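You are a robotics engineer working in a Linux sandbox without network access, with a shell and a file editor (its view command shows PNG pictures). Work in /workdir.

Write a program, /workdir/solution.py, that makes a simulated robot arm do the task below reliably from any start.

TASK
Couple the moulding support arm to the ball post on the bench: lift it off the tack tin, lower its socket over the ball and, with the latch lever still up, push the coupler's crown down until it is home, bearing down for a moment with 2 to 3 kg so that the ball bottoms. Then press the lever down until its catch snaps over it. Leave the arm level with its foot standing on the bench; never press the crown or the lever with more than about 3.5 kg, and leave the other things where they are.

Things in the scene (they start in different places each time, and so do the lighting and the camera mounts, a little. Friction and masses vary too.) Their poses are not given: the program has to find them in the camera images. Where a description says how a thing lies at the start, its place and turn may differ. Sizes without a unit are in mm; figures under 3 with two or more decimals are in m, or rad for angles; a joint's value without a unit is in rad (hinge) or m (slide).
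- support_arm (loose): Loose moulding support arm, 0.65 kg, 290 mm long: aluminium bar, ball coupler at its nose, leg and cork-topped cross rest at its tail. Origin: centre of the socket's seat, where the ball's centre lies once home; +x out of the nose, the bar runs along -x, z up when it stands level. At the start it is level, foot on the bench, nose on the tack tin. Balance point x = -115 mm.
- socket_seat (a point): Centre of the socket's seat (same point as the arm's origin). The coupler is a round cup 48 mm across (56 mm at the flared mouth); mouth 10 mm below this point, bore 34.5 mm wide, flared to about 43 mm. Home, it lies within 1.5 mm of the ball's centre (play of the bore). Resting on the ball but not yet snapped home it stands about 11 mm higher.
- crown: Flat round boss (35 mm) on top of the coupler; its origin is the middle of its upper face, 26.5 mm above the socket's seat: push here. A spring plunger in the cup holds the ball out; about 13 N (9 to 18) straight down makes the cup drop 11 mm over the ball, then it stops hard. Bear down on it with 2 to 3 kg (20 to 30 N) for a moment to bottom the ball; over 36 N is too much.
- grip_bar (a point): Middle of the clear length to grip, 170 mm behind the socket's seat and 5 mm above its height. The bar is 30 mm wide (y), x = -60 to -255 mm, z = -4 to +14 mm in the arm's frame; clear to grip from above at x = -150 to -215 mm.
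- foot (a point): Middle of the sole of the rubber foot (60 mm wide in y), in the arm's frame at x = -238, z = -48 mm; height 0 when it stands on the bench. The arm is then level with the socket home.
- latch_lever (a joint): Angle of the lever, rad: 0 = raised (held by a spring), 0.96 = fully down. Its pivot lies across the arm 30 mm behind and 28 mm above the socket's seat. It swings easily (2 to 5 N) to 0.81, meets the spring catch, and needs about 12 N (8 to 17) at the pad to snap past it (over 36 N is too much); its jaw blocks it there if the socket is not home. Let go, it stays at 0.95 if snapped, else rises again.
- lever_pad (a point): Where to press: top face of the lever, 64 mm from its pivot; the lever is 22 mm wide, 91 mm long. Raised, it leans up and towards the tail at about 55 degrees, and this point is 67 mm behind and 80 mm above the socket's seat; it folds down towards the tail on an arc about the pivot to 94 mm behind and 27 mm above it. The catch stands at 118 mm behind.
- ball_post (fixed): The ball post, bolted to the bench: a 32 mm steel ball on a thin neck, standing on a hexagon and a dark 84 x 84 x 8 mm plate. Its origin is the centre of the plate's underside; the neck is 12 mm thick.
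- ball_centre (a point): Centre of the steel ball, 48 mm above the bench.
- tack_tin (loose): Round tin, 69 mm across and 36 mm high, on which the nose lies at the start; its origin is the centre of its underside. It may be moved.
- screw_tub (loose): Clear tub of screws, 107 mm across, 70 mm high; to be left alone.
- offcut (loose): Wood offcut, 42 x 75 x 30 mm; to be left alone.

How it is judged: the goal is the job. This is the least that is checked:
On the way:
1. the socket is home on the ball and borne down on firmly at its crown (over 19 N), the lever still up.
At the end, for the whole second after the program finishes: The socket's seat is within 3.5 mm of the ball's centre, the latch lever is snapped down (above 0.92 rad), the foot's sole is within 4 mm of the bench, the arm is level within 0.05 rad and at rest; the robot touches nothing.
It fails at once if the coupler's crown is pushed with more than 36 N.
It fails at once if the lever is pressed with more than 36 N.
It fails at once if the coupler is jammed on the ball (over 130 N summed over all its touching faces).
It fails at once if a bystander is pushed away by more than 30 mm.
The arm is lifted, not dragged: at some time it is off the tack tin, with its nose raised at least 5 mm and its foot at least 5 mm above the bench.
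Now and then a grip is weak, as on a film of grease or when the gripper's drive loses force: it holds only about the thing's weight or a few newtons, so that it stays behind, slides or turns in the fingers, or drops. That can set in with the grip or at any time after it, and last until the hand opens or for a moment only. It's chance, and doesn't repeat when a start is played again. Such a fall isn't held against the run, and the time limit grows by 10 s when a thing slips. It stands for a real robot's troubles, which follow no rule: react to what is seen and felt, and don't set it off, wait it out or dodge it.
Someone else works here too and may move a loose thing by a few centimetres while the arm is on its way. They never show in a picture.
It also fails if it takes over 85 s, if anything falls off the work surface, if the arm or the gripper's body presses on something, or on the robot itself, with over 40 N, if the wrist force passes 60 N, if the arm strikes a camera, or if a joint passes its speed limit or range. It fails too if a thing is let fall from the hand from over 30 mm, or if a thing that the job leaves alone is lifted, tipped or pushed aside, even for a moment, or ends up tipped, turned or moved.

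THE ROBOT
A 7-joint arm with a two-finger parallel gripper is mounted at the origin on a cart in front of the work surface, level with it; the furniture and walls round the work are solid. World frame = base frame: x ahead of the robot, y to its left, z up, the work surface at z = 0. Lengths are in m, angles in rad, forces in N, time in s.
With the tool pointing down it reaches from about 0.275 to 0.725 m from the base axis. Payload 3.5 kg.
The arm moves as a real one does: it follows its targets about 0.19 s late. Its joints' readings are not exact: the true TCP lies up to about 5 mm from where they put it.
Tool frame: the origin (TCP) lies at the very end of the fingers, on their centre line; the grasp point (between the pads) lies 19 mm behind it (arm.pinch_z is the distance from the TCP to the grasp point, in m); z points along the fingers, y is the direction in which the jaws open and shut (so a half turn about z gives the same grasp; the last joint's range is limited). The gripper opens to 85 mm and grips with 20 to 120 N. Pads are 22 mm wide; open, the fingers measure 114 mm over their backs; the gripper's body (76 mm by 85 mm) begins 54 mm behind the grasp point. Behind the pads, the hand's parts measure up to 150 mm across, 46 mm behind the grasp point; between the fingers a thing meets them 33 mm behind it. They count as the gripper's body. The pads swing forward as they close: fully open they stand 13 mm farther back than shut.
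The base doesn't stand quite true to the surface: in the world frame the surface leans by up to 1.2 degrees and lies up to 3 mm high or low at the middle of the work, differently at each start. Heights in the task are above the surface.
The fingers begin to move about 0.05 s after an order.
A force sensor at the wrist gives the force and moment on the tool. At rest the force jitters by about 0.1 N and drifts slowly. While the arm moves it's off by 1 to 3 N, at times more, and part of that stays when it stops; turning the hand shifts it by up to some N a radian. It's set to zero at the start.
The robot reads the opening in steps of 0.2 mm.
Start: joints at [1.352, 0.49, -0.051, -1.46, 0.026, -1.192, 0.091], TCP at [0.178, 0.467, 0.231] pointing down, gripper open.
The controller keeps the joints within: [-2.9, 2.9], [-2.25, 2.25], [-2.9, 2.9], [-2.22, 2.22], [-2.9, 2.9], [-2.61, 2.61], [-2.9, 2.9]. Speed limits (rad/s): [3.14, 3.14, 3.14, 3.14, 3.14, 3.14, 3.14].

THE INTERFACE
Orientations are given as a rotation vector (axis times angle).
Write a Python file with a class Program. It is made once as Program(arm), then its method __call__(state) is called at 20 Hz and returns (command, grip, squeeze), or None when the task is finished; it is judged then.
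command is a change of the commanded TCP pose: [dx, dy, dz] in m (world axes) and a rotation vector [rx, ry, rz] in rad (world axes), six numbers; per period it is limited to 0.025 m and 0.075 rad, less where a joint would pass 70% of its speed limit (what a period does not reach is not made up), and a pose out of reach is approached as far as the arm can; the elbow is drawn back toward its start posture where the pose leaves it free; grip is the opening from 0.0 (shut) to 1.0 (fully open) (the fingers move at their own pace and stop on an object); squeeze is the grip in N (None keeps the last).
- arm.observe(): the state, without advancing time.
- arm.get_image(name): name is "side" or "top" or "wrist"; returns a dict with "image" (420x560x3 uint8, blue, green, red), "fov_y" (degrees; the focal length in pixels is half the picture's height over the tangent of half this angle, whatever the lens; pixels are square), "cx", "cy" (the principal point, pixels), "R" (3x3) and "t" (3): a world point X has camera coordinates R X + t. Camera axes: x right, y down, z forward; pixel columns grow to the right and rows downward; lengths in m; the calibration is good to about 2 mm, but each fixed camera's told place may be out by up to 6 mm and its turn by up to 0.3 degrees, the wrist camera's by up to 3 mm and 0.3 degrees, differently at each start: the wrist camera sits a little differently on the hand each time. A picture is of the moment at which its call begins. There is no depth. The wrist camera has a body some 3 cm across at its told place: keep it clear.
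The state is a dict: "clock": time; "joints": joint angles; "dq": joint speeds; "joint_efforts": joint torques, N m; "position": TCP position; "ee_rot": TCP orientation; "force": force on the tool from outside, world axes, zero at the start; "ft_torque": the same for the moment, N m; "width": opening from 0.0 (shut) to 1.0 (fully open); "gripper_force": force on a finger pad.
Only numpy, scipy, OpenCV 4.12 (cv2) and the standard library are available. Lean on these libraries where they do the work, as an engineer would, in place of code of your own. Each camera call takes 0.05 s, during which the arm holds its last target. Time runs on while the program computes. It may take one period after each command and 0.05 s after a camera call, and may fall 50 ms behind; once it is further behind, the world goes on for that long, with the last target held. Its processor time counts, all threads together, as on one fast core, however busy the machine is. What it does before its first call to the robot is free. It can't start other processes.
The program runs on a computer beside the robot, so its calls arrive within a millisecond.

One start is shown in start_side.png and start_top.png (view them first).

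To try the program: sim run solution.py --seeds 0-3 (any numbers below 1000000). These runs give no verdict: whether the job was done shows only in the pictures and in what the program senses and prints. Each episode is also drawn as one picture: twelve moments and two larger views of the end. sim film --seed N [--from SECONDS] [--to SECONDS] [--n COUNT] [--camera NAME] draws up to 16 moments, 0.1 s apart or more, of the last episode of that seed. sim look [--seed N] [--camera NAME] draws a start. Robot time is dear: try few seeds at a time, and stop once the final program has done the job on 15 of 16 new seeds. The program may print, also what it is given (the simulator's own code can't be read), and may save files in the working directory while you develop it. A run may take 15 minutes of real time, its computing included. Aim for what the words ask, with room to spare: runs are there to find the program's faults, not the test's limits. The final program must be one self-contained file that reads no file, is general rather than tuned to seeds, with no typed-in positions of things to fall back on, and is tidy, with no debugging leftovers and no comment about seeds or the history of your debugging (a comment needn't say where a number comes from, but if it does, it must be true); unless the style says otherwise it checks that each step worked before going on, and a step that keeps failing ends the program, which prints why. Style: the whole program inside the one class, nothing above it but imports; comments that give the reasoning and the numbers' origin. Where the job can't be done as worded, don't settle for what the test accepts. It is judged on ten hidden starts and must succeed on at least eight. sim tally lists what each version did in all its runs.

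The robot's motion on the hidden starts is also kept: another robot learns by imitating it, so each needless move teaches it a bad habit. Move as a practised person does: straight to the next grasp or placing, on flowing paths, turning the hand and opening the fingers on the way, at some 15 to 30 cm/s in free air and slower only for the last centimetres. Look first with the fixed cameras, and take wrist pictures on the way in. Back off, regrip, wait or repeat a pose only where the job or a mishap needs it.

View /workdir/start_side.png

View /workdir/start_top.png

```bash
cd /workdir; ls -la; sim --help; sim run --help; sim look --help; sim film --help; nproc; python3 -c "import cv2,scipy,numpy;print(cv2.__version__,scipy.__version__,numpy.__version__)"
```

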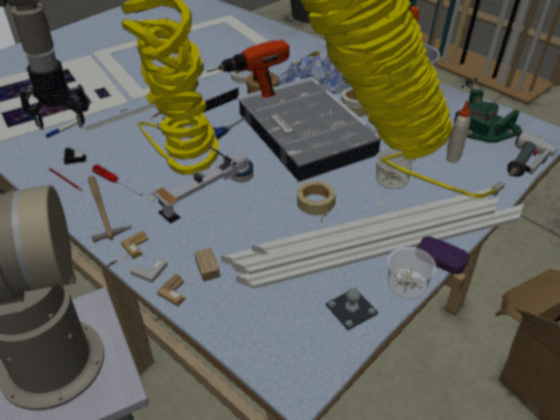

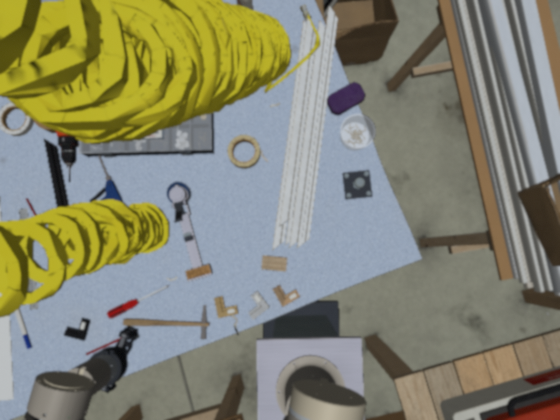

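```text
total 668
drwxr-xr-x  3 agent agent   4096 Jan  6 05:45 .
drwxr-xr-x 23 root  root    4096 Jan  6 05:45 ..
drwxr-xr-x  2 agent agent   4096 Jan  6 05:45 pics
-rw-r--r--  1 agent agent 373950 Jan  1  1970 start_side.png
-rw-r--r--  1 agent agent 294104 Jan  1  1970 start_top.png
usage: sim [-h] {run,look,film,tally} ...

positional arguments:
  {run,look,film,tally}

options:
  -h, --help            show this help message and exit
usage: sim run [-h] [--seeds SEEDS] [--film] program

positional arguments:
  program

options:
  -h, --help     show this help message and exit
  --seeds SEEDS
  --film
usage: sim look [-h] [--seed SEED] [--camera CAMERA]

options:
  -h, --help       show this help message and exit
  --seed SEED
  --camera CAMERA
usage: sim film [-h] [--seed SEED] [--from START] [--to STOP] [--n N]
                [--camera CAMERA]

options:
  -h, --help       show this help message and exit
  --seed SEED
  --from START
  --to STOP
  --n N
  --camera CAMERA
4
4.12.0 1.16.1 2.3.5
```

```bash
cd /workdir; for s in 0 1 2 3; do sim look --seed $s; done; sim look --seed 0 --camera wrist; ls -la pics
```

```text
picture: /workdir/pics/look_1.png
picture: /workdir/pics/look_2.png
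picture: /workdir/pics/look_3.png
picture: /workdir/pics/look_4.png
picture: /workdir/pics/look_5.png
total 1800
drwxr-xr-x 2 agent agent   4096 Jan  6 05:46 .
drwxr-xr-x 3 agent agent   4096 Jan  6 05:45 ..
-rw-r--r-- 1 agent agent 374691 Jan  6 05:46 look_1.png
-rw-r--r-- 1 agent agent 370094 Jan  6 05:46 look_2.png
-rw-r--r-- 1 agent agent 382746 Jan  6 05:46 look_3.png
-rw-r--r-- 1 agent agent 377174 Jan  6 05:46 look_4.png
-rw-r--r-- 1 agent agent 315768 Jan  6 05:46 look_5.png
```

```bash
cd /workdir; mkdir -p data; cat > probe.py <<'E'
import numpy as np, pickle, time, os
class Program:
    def __init__(s, arm): s.arm=arm
    def __call__(s, st):
        d={n:s.arm.get_image(n) for n in ('side','top','wrist')}
        d['st']=st
        k=len([f for f in os.listdir('/workdir/data') if f.startswith('start')])
        pickle.dump(d,open('/workdir/data/start%02d.pkl'%k,'wb'))
        if k==0:
            print(st, s.arm.pinch_z, [a for a in dir(s.arm) if a[0]!='_'])
            for n in ('side','top','wrist'):
                i=d[n]; print(n,{k:v for k,v in i.items() if k!='image'}, -np.array(i['R']).T@i['t'])
        return None
E
time sim run probe.py --seeds 0-0; ls data
```

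View /workdir/pics/look_5.png

```text
seed 0: ran (1.45 s)
  peaks (forces smoothed over 0.04 s; joint_speed as a share of its limit): {'wrist_N': 0.07, 'joint_speed': 0.0}
  printed:
    {'clock': 0.0, 'joints': array([ 1.35241515,  0.48994616, -0.04889302, -1.46657716,  0.02670572,
           -1.19226334,  0.09110173]), 'dq': array([ 4.29811608e-04, -5.86333072e-04,  3.41234247e-04, -2.89007080e-04,
            8.25842838e-04,  1.71752937e-03,  5.36559378e-05]), 'joint_efforts': array([-1.57267490e-01, -7.54498114e+01, -7.54558147e+00,  2.28231696e+01,
           -1.97112952e+00, -1.36985159e-01,  3.71464930e-03]), 'position': array([0.17597678, 0.46478216, 0.22905295]), 'ee_rot': array([ 2.58324259,  1.78277515, -0.00970088]), 'force': array([0., 0., 0.]), 'ft_torque': array([-0.00214796, -0.00138938, -0.00323088]), 'gripper_force': 0.0, 'width': 0.9995081967213115} 0.0187 ['PlanningError', 'get_image', 'observe', 'pinch_z']
    side {'fov_y': 40.41207827635803, 'cx': 272.4662457063779, 'cy': 206.66199365427318, 'R': array([[ 0.87348099, -0.48623525, -0.02462215],
           [-0.33748324, -0.56825848, -0.7504581 ],
           [ 0.35090744,  0.66382045, -0.66045922]]), 't': array([-0.44431915,  0.30375799,  1.13706698])} [ 0.0916123  -0.79823888  0.96800393]
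    top {'fov_y': 49.4579095373507, 'cx': 277.1495590714703, 'cy': 207.82004810260372, 'R': array([[ 0.00266984, -0.99995254, -0.0093693 ],
           [-0.99600636, -0.00182293, -0.08926372],
           [ 0.0892424 ,  0.0095702 , -0.99596396]]), 't': array([0.09784729, 0.57725024, 1.36578704])} [0.45279756 0.08582408 1.41271892]
    wrist {'fov_y': 54.9298312335829, 'cx': 282.5341078834177, 'cy': 208.39481212388935, 'R': array([[ 0.93465245, -0.35555952, -0.00149531],
           [-0.34258202, -0.90164877,  0.26394518],
           [-0.09519646, -0.24618474, -0.96453653]]), 't': array([0.0225319 , 0.44476697, 0.50754858])} [0.1796265  0.53398574 0.37218874]
1 run
start00.pkl

real	0m3.651s
user	0m0.026s
sys	0m0.013s
```

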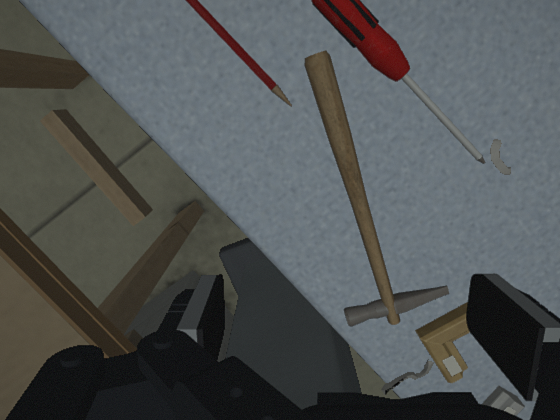

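```bash
cd /workdir; sim run probe.py --seeds 1-11 | grep -c ran; cat > m.py <<'E'
import pickle,glob,cv2,numpy as np
from scipy.spatial.transform import Rotation as Ro
np.set_printoptions(precision=4,suppress=True)
D=[pickle.load(open(f,'rb')) for f in sorted(glob.glob('data/start*'))]
for d in D:
    Rt=Ro.from_rotvec(d['st']['ee_rot']).as_matrix();w=d['wrist']
    print(Rt.T@(-w['R'].T@w['t']-d['st']['position']),[(-d[n]['R'].T@d[n]['t'],round(d[n]['fov_y'],1)) for n in('top','side')],w['fov_y'])
print(Rt.T@w['R'].T, Rt)
for n in('top','side'):
    cv2.imwrite('pics/m_%s.png'%n,np.vstack([np.hstack([d[n]['image'] for d in D[i:i+3]]) for i in range(0,12,3)]))
E
python3 m.py
```

View /workdir/pics/m_top.png

View /workdir/pics/m_side.png

```text
11
[ 0.065  -0.0213 -0.1436] [(array([0.4528, 0.0858, 1.4127]), 49.5), (array([ 0.0916, -0.7982,  0.968 ]), 40.4)] 54.9298312335829
[ 0.065  -0.0213 -0.1436] [(array([0.4253, 0.0747, 1.4244]), 49.5), (array([ 0.0714, -0.7956,  0.973 ]), 40.4)] 54.9298312335829
[ 0.065  -0.0213 -0.1436] [(array([0.4754, 0.0924, 1.4069]), 49.5), (array([ 0.1255, -0.7813,  1.0063]), 40.4)] 54.9298312335829
[ 0.065  -0.0213 -0.1436] [(array([0.4333, 0.0634, 1.4331]), 49.5), (array([ 0.1105, -0.8012,  0.9788]), 40.4)] 54.9298312335829
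[ 0.0651 -0.0213 -0.1436] [(array([0.4705, 0.095 , 1.406 ]), 49.5), (array([ 0.1106, -0.7776,  1.0106]), 40.4)] 54.9298312335829
[ 0.065  -0.0213 -0.1436] [(array([0.4557, 0.0667, 1.4345]), 49.5), (array([ 0.1082, -0.7967,  1.0062]), 40.4)] 54.9298312335829
[ 0.0651 -0.0212 -0.1437] [(array([0.4279, 0.065 , 1.4324]), 49.5), (array([ 0.1212, -0.8085,  0.9671]), 40.4)] 54.9298312335829
[ 0.065  -0.0213 -0.1436] [(array([0.4397, 0.0783, 1.4014]), 49.5), (array([ 0.0837, -0.8223,  0.9509]), 40.4)] 54.9298312335829
[ 0.065  -0.0213 -0.1436] [(array([0.4375, 0.0987, 1.4251]), 49.5), (array([ 0.1259, -0.7767,  0.9953]), 40.4)] 54.9298312335829
[ 0.065  -0.0213 -0.1436] [(array([0.4434, 0.0949, 1.4325]), 49.5), (array([ 0.1223, -0.7996,  0.9943]), 40.4)] 54.9298312335829
[ 0.065  -0.0213 -0.1436] [(array([0.4608, 0.0746, 1.4388]), 49.5), (array([ 0.1191, -0.7746,  0.9759]), 40.4)] 54.9298312335829
[ 0.0651 -0.0213 -0.1436] [(array([0.4187, 0.097 , 1.3995]), 49.5), (array([ 0.0889, -0.7837,  0.9793]), 40.4)] 54.9298312335829
[[-0.0009 -0.9663 -0.2573]
 [ 1.     -0.0008 -0.0006]
 [ 0.0003 -0.2573  0.9663]] [[ 0.3548  0.9349 -0.0034]
 [ 0.9349 -0.3548 -0.0074]
 [-0.0081 -0.0006 -1.    ]]
```

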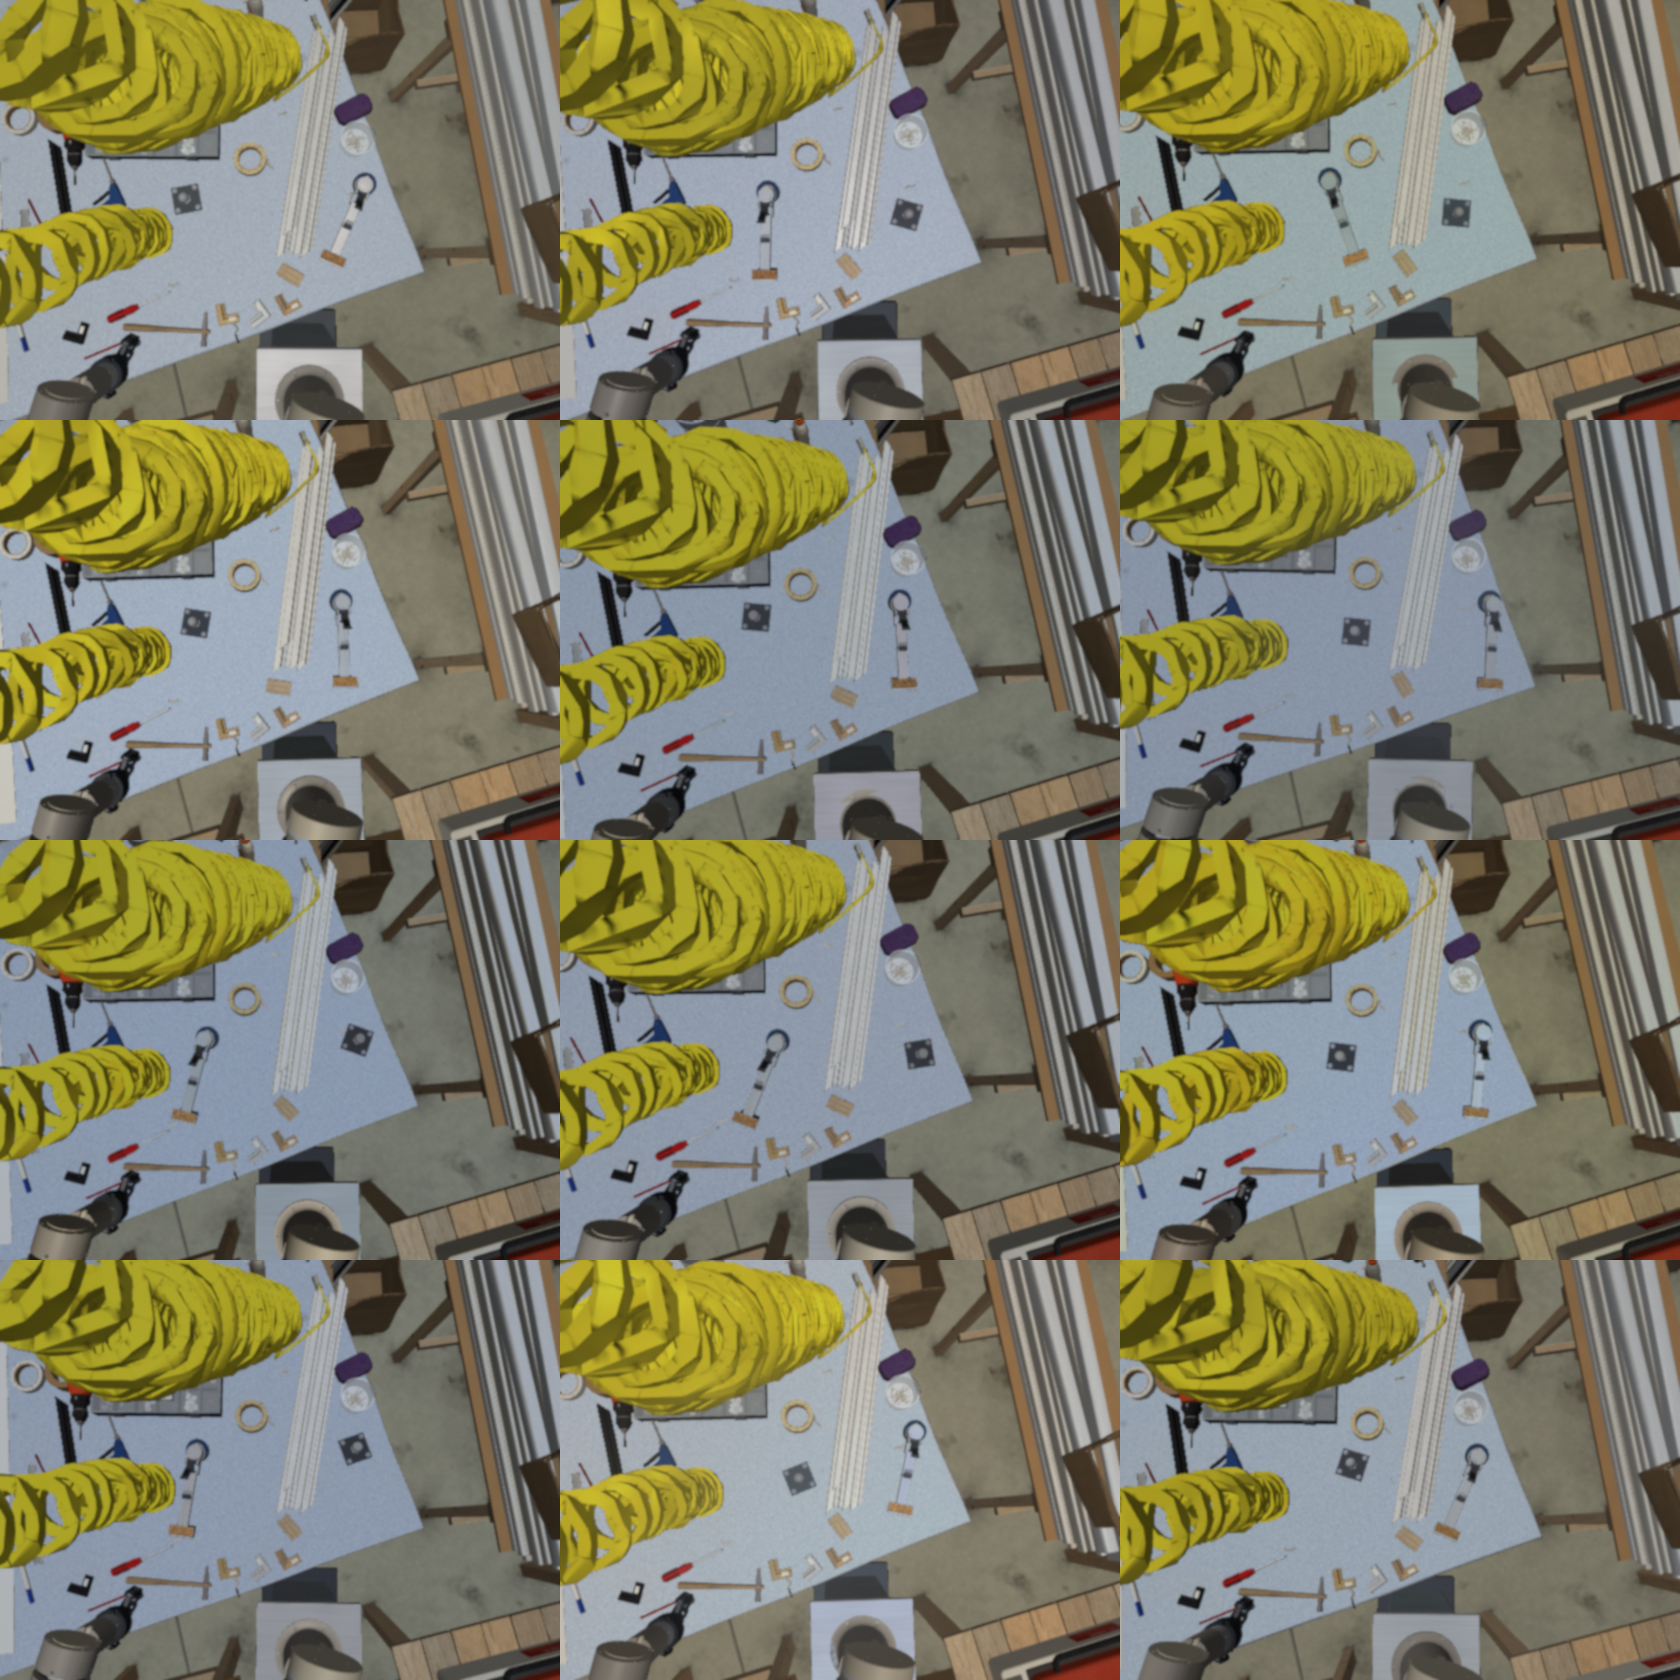

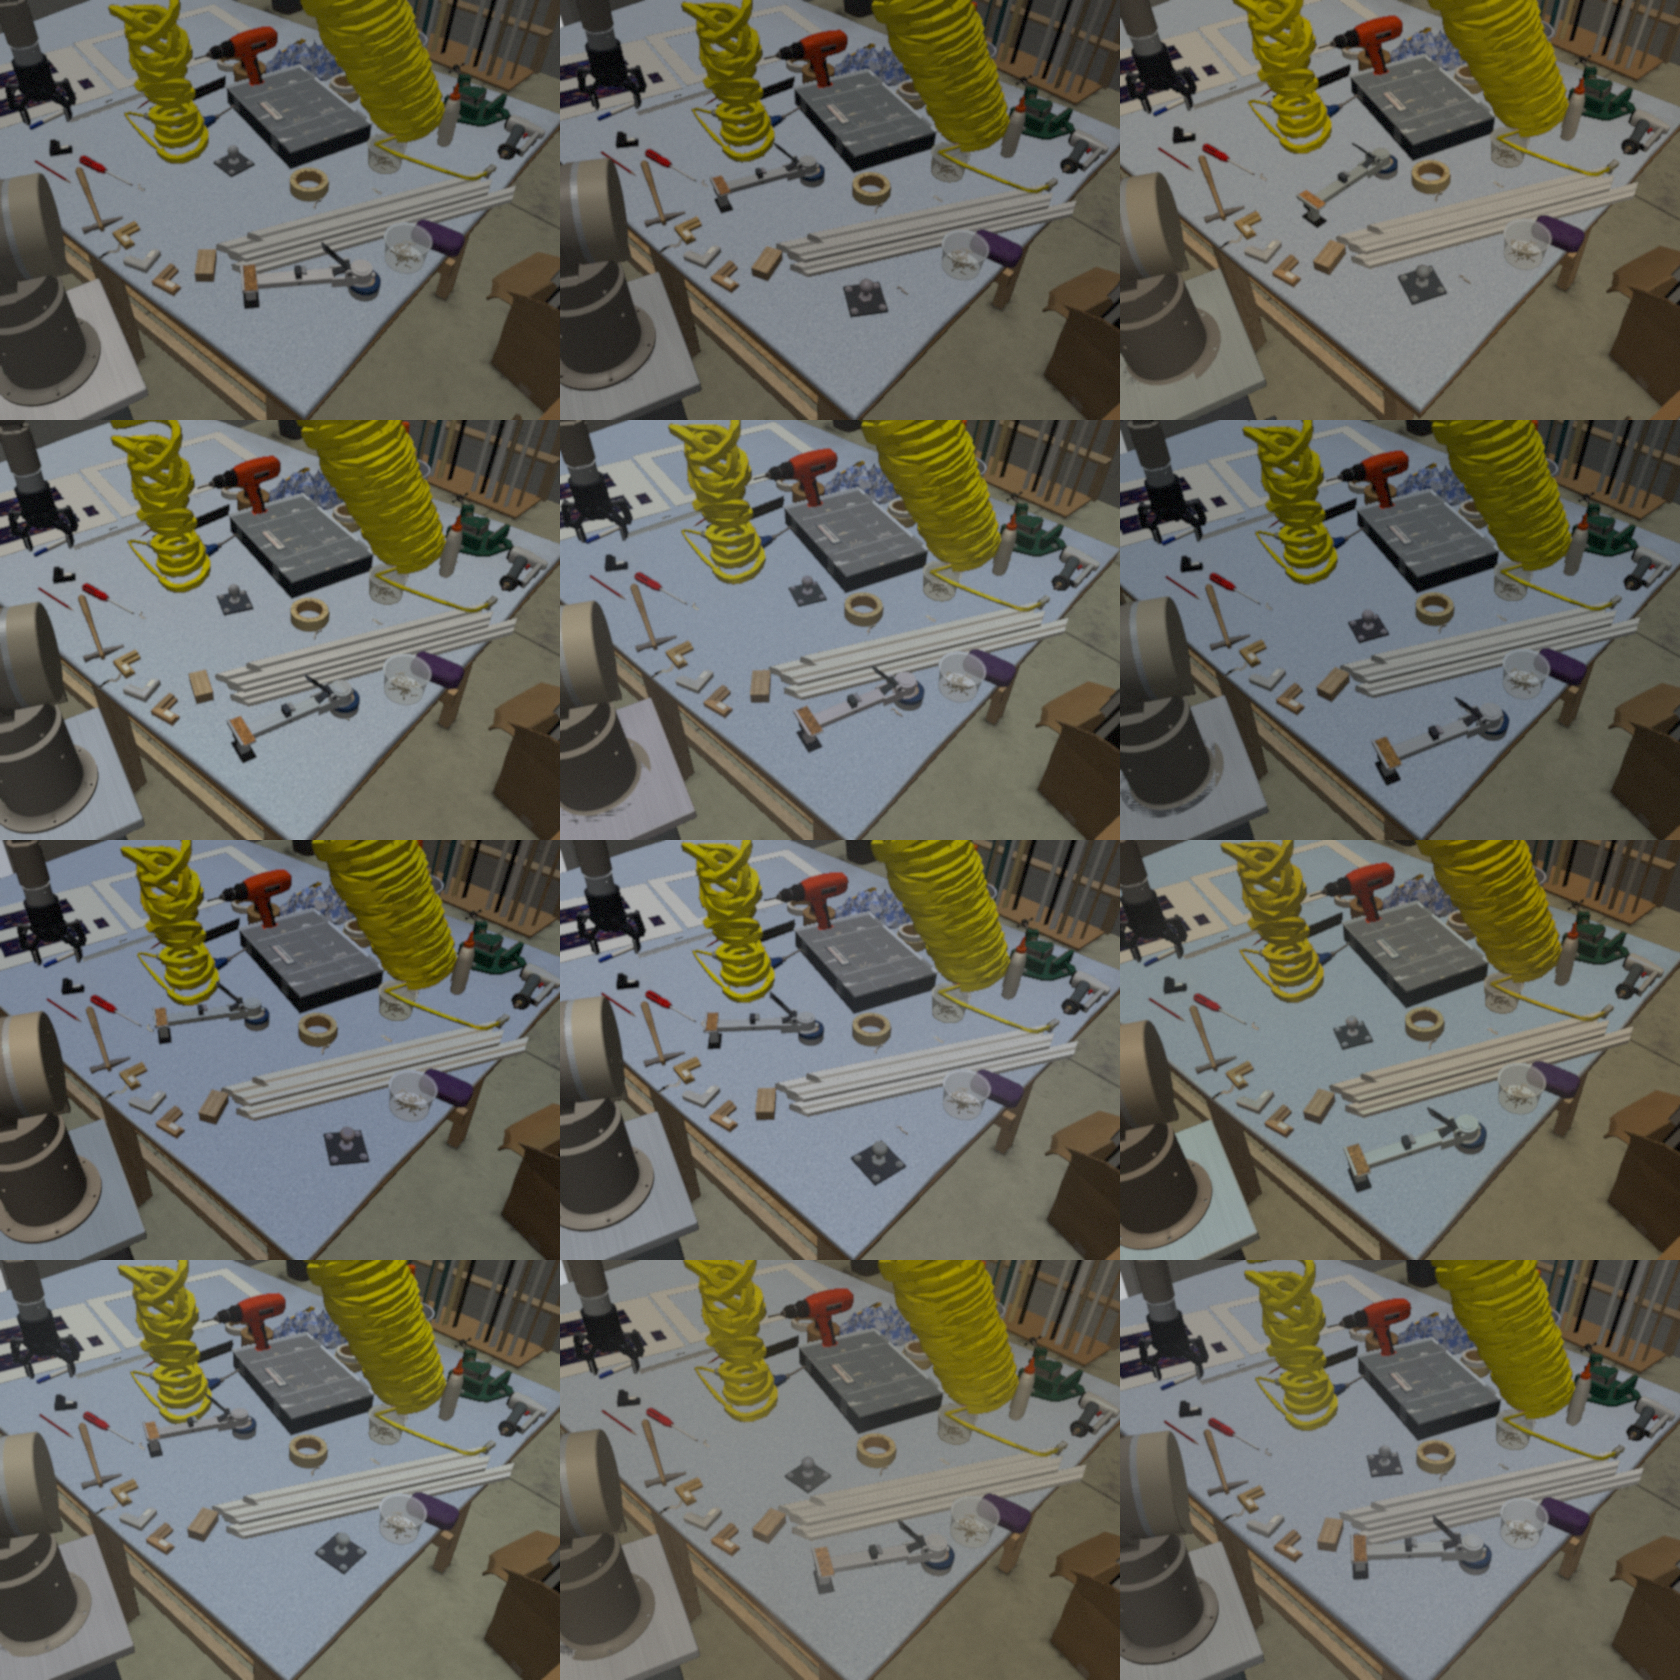

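```bash
cd /workdir; cat > u.py <<'E'
import pickle,glob,cv2,numpy as np
from scipy.spatial.transform import Rotation as Ro
np.set_printoptions(precision=4,suppress=True,linewidth=160)
def starts(): return [pickle.load(open(f,'rb')) for f in sorted(glob.glob('data/start*'))]
def proj(c,X):
    f=210/np.tan(np.radians(c['fov_y'])/2); P=np.asarray(X)@c['R'].T+c['t']
    return P[...,:2]/P[...,2:]*f+[c['cx'],c['cy']]
def ray(c,u):
    f=210/np.tan(np.radians(c['fov_y'])/2)
    return -c['R'].T@c['t'], c['R'].T@np.array([(u[0]-c['cx'])/f,(u[1]-c['cy'])/f,1])
def tri(cs,us):
    A=np.zeros((3,3));b=np.zeros(3)
    for c,u in zip(cs,us):
        o,d=ray(c,u);d/=np.linalg.norm(d);M=np.eye(3)-np.outer(d,d);A+=M;b+=M@o
    return np.linalg.solve(A,b)
def ortho(c,z,x0=0.1,x1=0.8,y0=-0.4,y1=0.6,r=0.001,grid=True):
    xs=np.arange(x1,x0,-r);ys=np.arange(y1,y0,-r)
    X=np.stack(list(np.meshgrid(xs,ys,indexing='ij'))+[np.full((len(xs),len(ys)),z)],-1)
    u=proj(c,X).astype(np.float32);im=cv2.remap(c['image'],u[...,0],u[...,1],cv2.INTER_CUBIC)
    if grid:
      for x in np.arange(0,1,.1):
        i=int((x1-x)/r);cv2.line(im,(0,i),(2000,i),(0,0,255),1);cv2.putText(im,'%.1f'%x,(0,i-2),0,.5,(0,0,255))
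      for y in np.arange(-1,1,.1):
        i=int((y1-y)/r);cv2.line(im,(i,0),(i,2000),(0,0,255),1);cv2.putText(im,'%.1f'%y,(i,12),0,.5,(0,0,255))
    return im
E
cat > m.py <<'E'
from u import *
D=starts()
cv2.imwrite('pics/a.png',np.vstack([ortho(D[1]['top'],0),ortho(D[1]['side'],0)]))
d=D[1]
cv2.imwrite('pics/b.png',np.hstack([cv2.resize(d['top']['image'][130:340,0:280],None,fx=3,fy=3,interpolation=2),cv2.resize(d['side']['image'][20:230,40:320],None,fx=3,fy=3,interpolation=2)]))
E
python3 m.py
```

View /workdir/pics/a.png

View /workdir/pics/b.png

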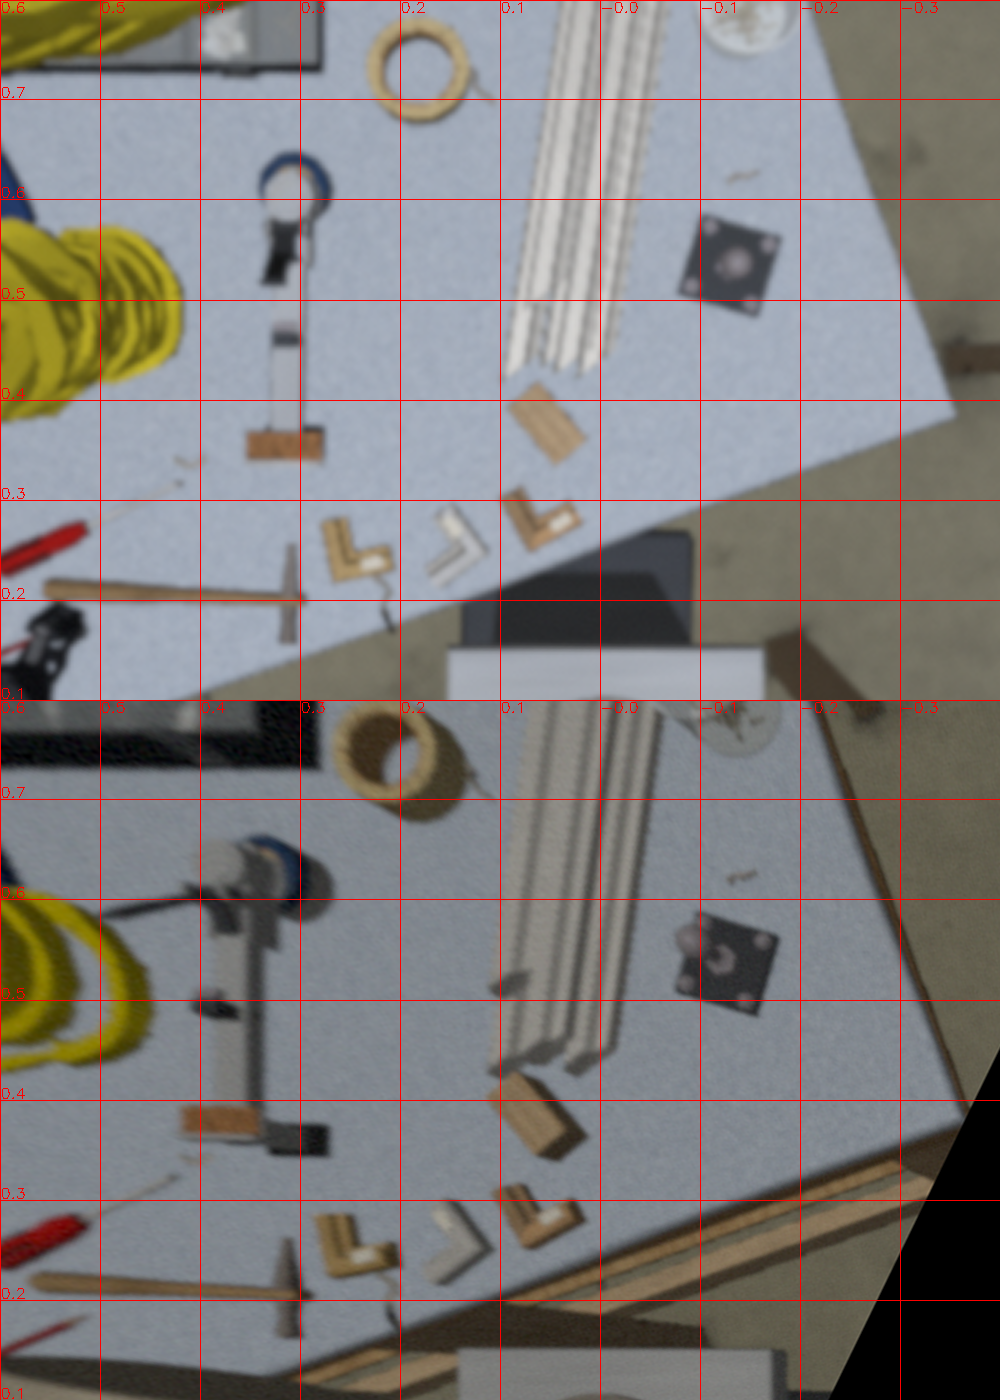

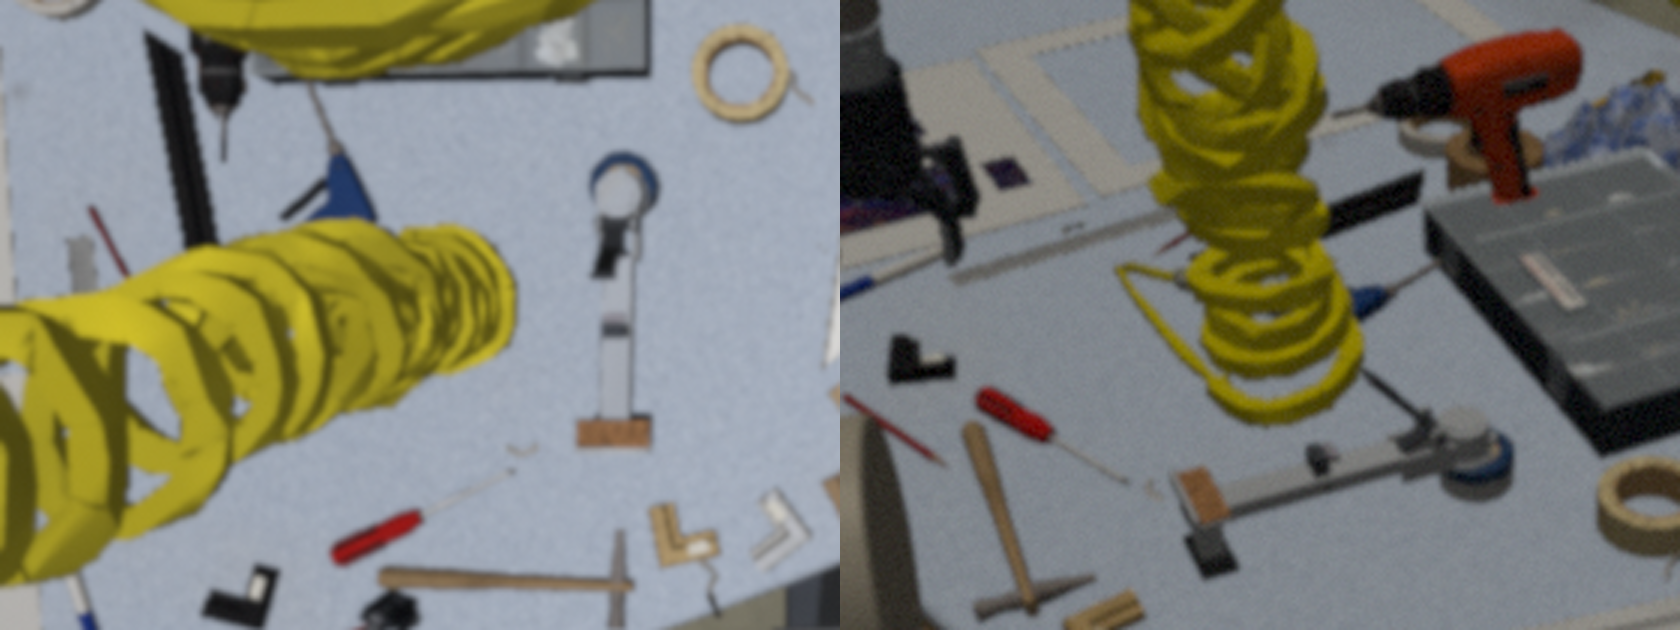

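```bash
cd /workdir; cat > m.py <<'E'
from u import *
D=starts()
for z in (0.05,0.1,0.2,0.3,0.4,0.5,0.6):
    acc=0
    for d in D:
        for n in ('top','side'):
            c=dict(d[n]);h=cv2.cvtColor(c['image'],cv2.COLOR_BGR2HSV)
            m=((h[...,0]>22)&(h[...,0]<35)&(h[...,1]>130)).astype(np.uint8);m=cv2.morphologyEx(m,cv2.MORPH_CLOSE,np.ones((15,15)))
            c['image']=1-m
            acc=acc+ortho(c,z,0.1,1.1,-.4,.8,.005,False).clip(0,1).astype(int)
    n,l,s,_=cv2.connectedComponentsWithStats((acc<=2).astype(np.uint8))
    print(z,[('x %.2f..%.2f y %.2f..%.2f'%(1.1-(a[1]+a[3])*.005,1.1-a[1]*.005,.8-(a[0]+a[2])*.005,.8-a[0]*.005)) for a in s[1:] if a[4]>20])
E
python3 m.py
cat > probe2.py <<'E'
import numpy as np, pickle
from scipy.spatial.transform import Rotation as Ro
class Program:
    def __init__(s, arm): s.arm=arm; s.g=None; s.im=[]; s.log=[]
    def __call__(s, st):
        s.st=st
        if s.g is None: s.p=st['position'].copy(); s.R=Ro.from_rotvec(st['ee_rot']); s.g=s.run()
        s.log.append((st,s.p.copy(),s.R.as_rotvec()))
        return next(s.g,None)
    def go(s,p,yaw,T,pitch=0,grip=1.,shots=()):
        R=Ro.from_euler('ZYX',[yaw,pitch,np.pi]);p0=s.p.copy();R0=s.R;w=(R*R0.inv()).as_rotvec();n=int(T*20)
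        for i in range(1,n+13):
            u=min(i/n,1);u=u*u*(3-2*u);q=p0+(np.array(p)-p0)*u;Q=Ro.from_rotvec(w*u)*R0
            c=np.r_[q-s.p,(Q*s.R.inv()).as_rotvec()];s.p=q;s.R=Q
            if i in shots: s.snap(('wrist',))
            yield c,grip,None
        s.snap()
    def snap(s,ns=('wrist','top','side')):
        st=s.arm.observe();d={n:s.arm.get_image(n) for n in ns};d['st']=st;s.im.append(d)
    def run(s):
        yield from s.go([.44,.30,.25],0,2,shots=(25,32))
        yield from s.go([.5,.30,.18],0,1)
        yield from s.go([.58,.30,.17],0,1)
        yield from s.go([.42,.30,.12],0,1.5)
        yield from s.go([.47,.22,.16],1.2,1.5,pitch=-.4)
        yield from s.go([.5,-.13,.15],0,2,shots=(28,))
        yield from s.go([.53,-.13,.10],0,1,grip=0.)
        pickle.dump((s.im,s.log),open('/workdir/data/p2.pkl','wb'))
E
sim run probe2.py --seeds 1
cat > m.py <<'E'
from u import *
I,L=pickle.load(open('data/p2.pkl','rb'))
print(len(I))
ims=[d['wrist']['image'] for d in I]+[I[2]['top']['image'],I[2]['side']['image']]
cv2.imwrite('pics/a.png',np.vstack([np.hstack(ims[i:i+3]) for i in range(0,12,3)]))
for st,p,r in L[::4]: print('%.2f'%st['clock'],p,st['position']-p,st['force'],st['ft_torque'])
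E
python3 m.py
```

View /workdir/pics/a.png

```text
0.05 ['x 0.96..1.10 y 0.12..0.57', 'x 0.40..0.57 y 0.42..0.80']
0.1 ['x 0.92..1.10 y 0.08..0.68', 'x 0.39..0.57 y 0.41..0.80']
0.2 ['x 0.87..1.10 y 0.02..0.80', 'x 0.42..0.55 y 0.38..0.80']
0.3 ['x 0.82..1.10 y 0.01..0.80', 'x 1.09..1.10 y -0.41..-0.19', 'x 0.40..0.63 y 0.36..0.80']
0.4 ['x 0.30..1.10 y 0.02..0.80', 'x 1.03..1.10 y -0.41..-0.16', 'x 0.10..0.12 y 0.70..0.80']
0.5 ['x 0.10..1.10 y 0.03..0.80', 'x 0.97..1.10 y -0.41..-0.12']
0.6 ['x 0.10..1.10 y -0.41..0.80']
seed 1: stopped at 3.33 s: the arm or the gripper's body pressed on something with over 40 N (arm wrist1 on air_hose_2_c0) (3.33 s)
  peaks (forces smoothed over 0.04 s; joint_speed as a share of its limit): {'wrist_N': 2.78, 'joint_speed': 0.13}
seed 1 drawn, picture: /workdir/pics/film_13_1.png
1 run
Traceback (most recent call last):
  File "/workdir/m.py", line 2, in <module>
    I,L=pickle.load(open('data/p2.pkl','rb'))
                    ~~~~^^^^^^^^^^^^^^^^^^^^
FileNotFoundError: [Errno 2] No such file or directory: 'data/p2.pkl'
```

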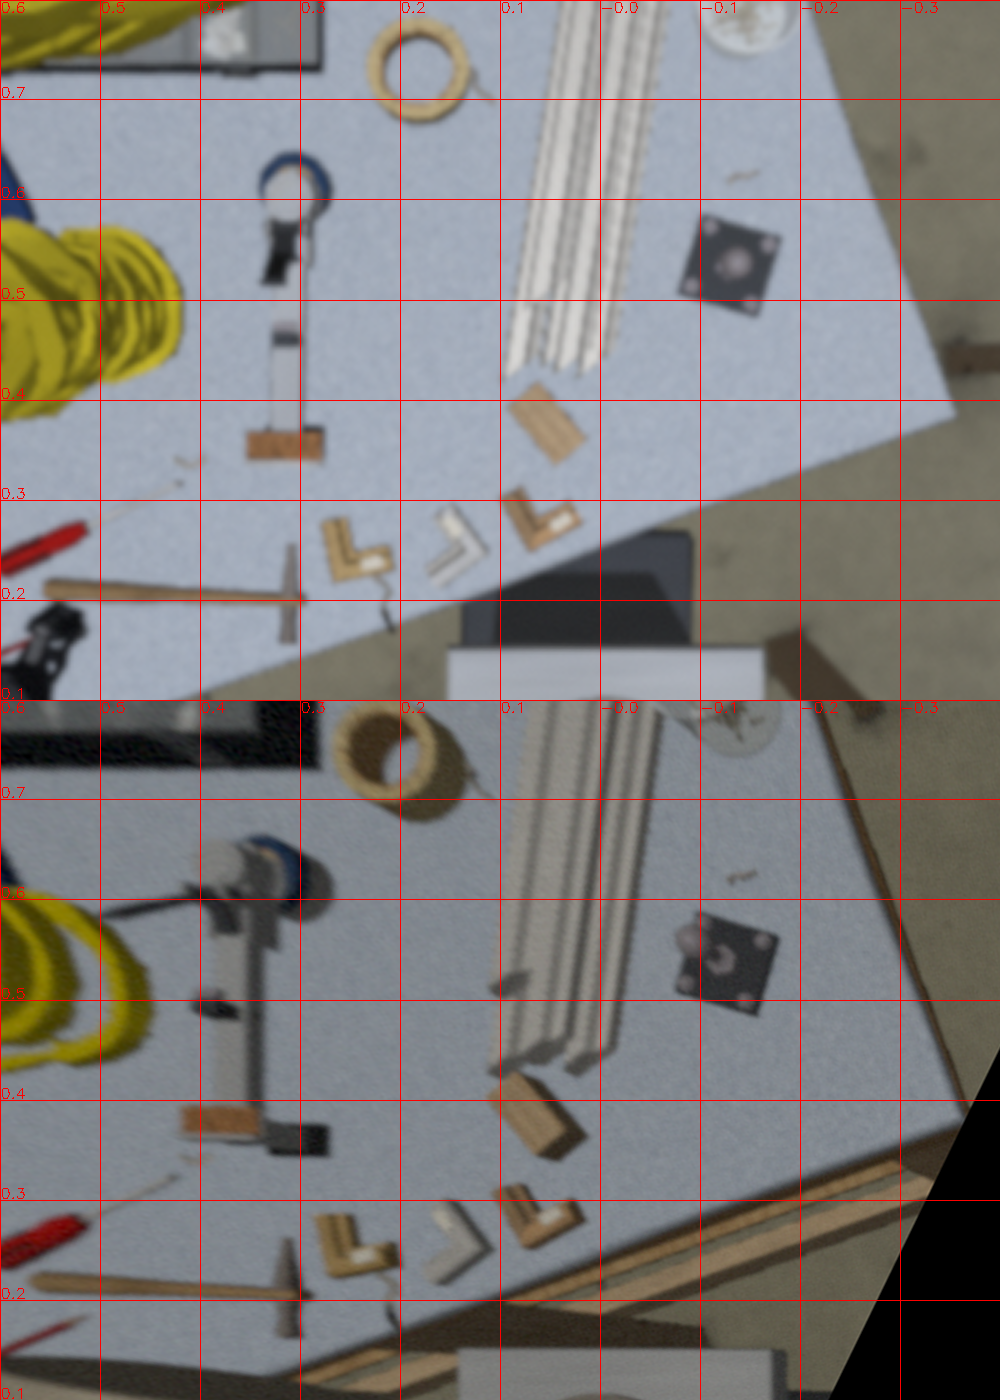

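View /workdir/pics/film_13_1.png

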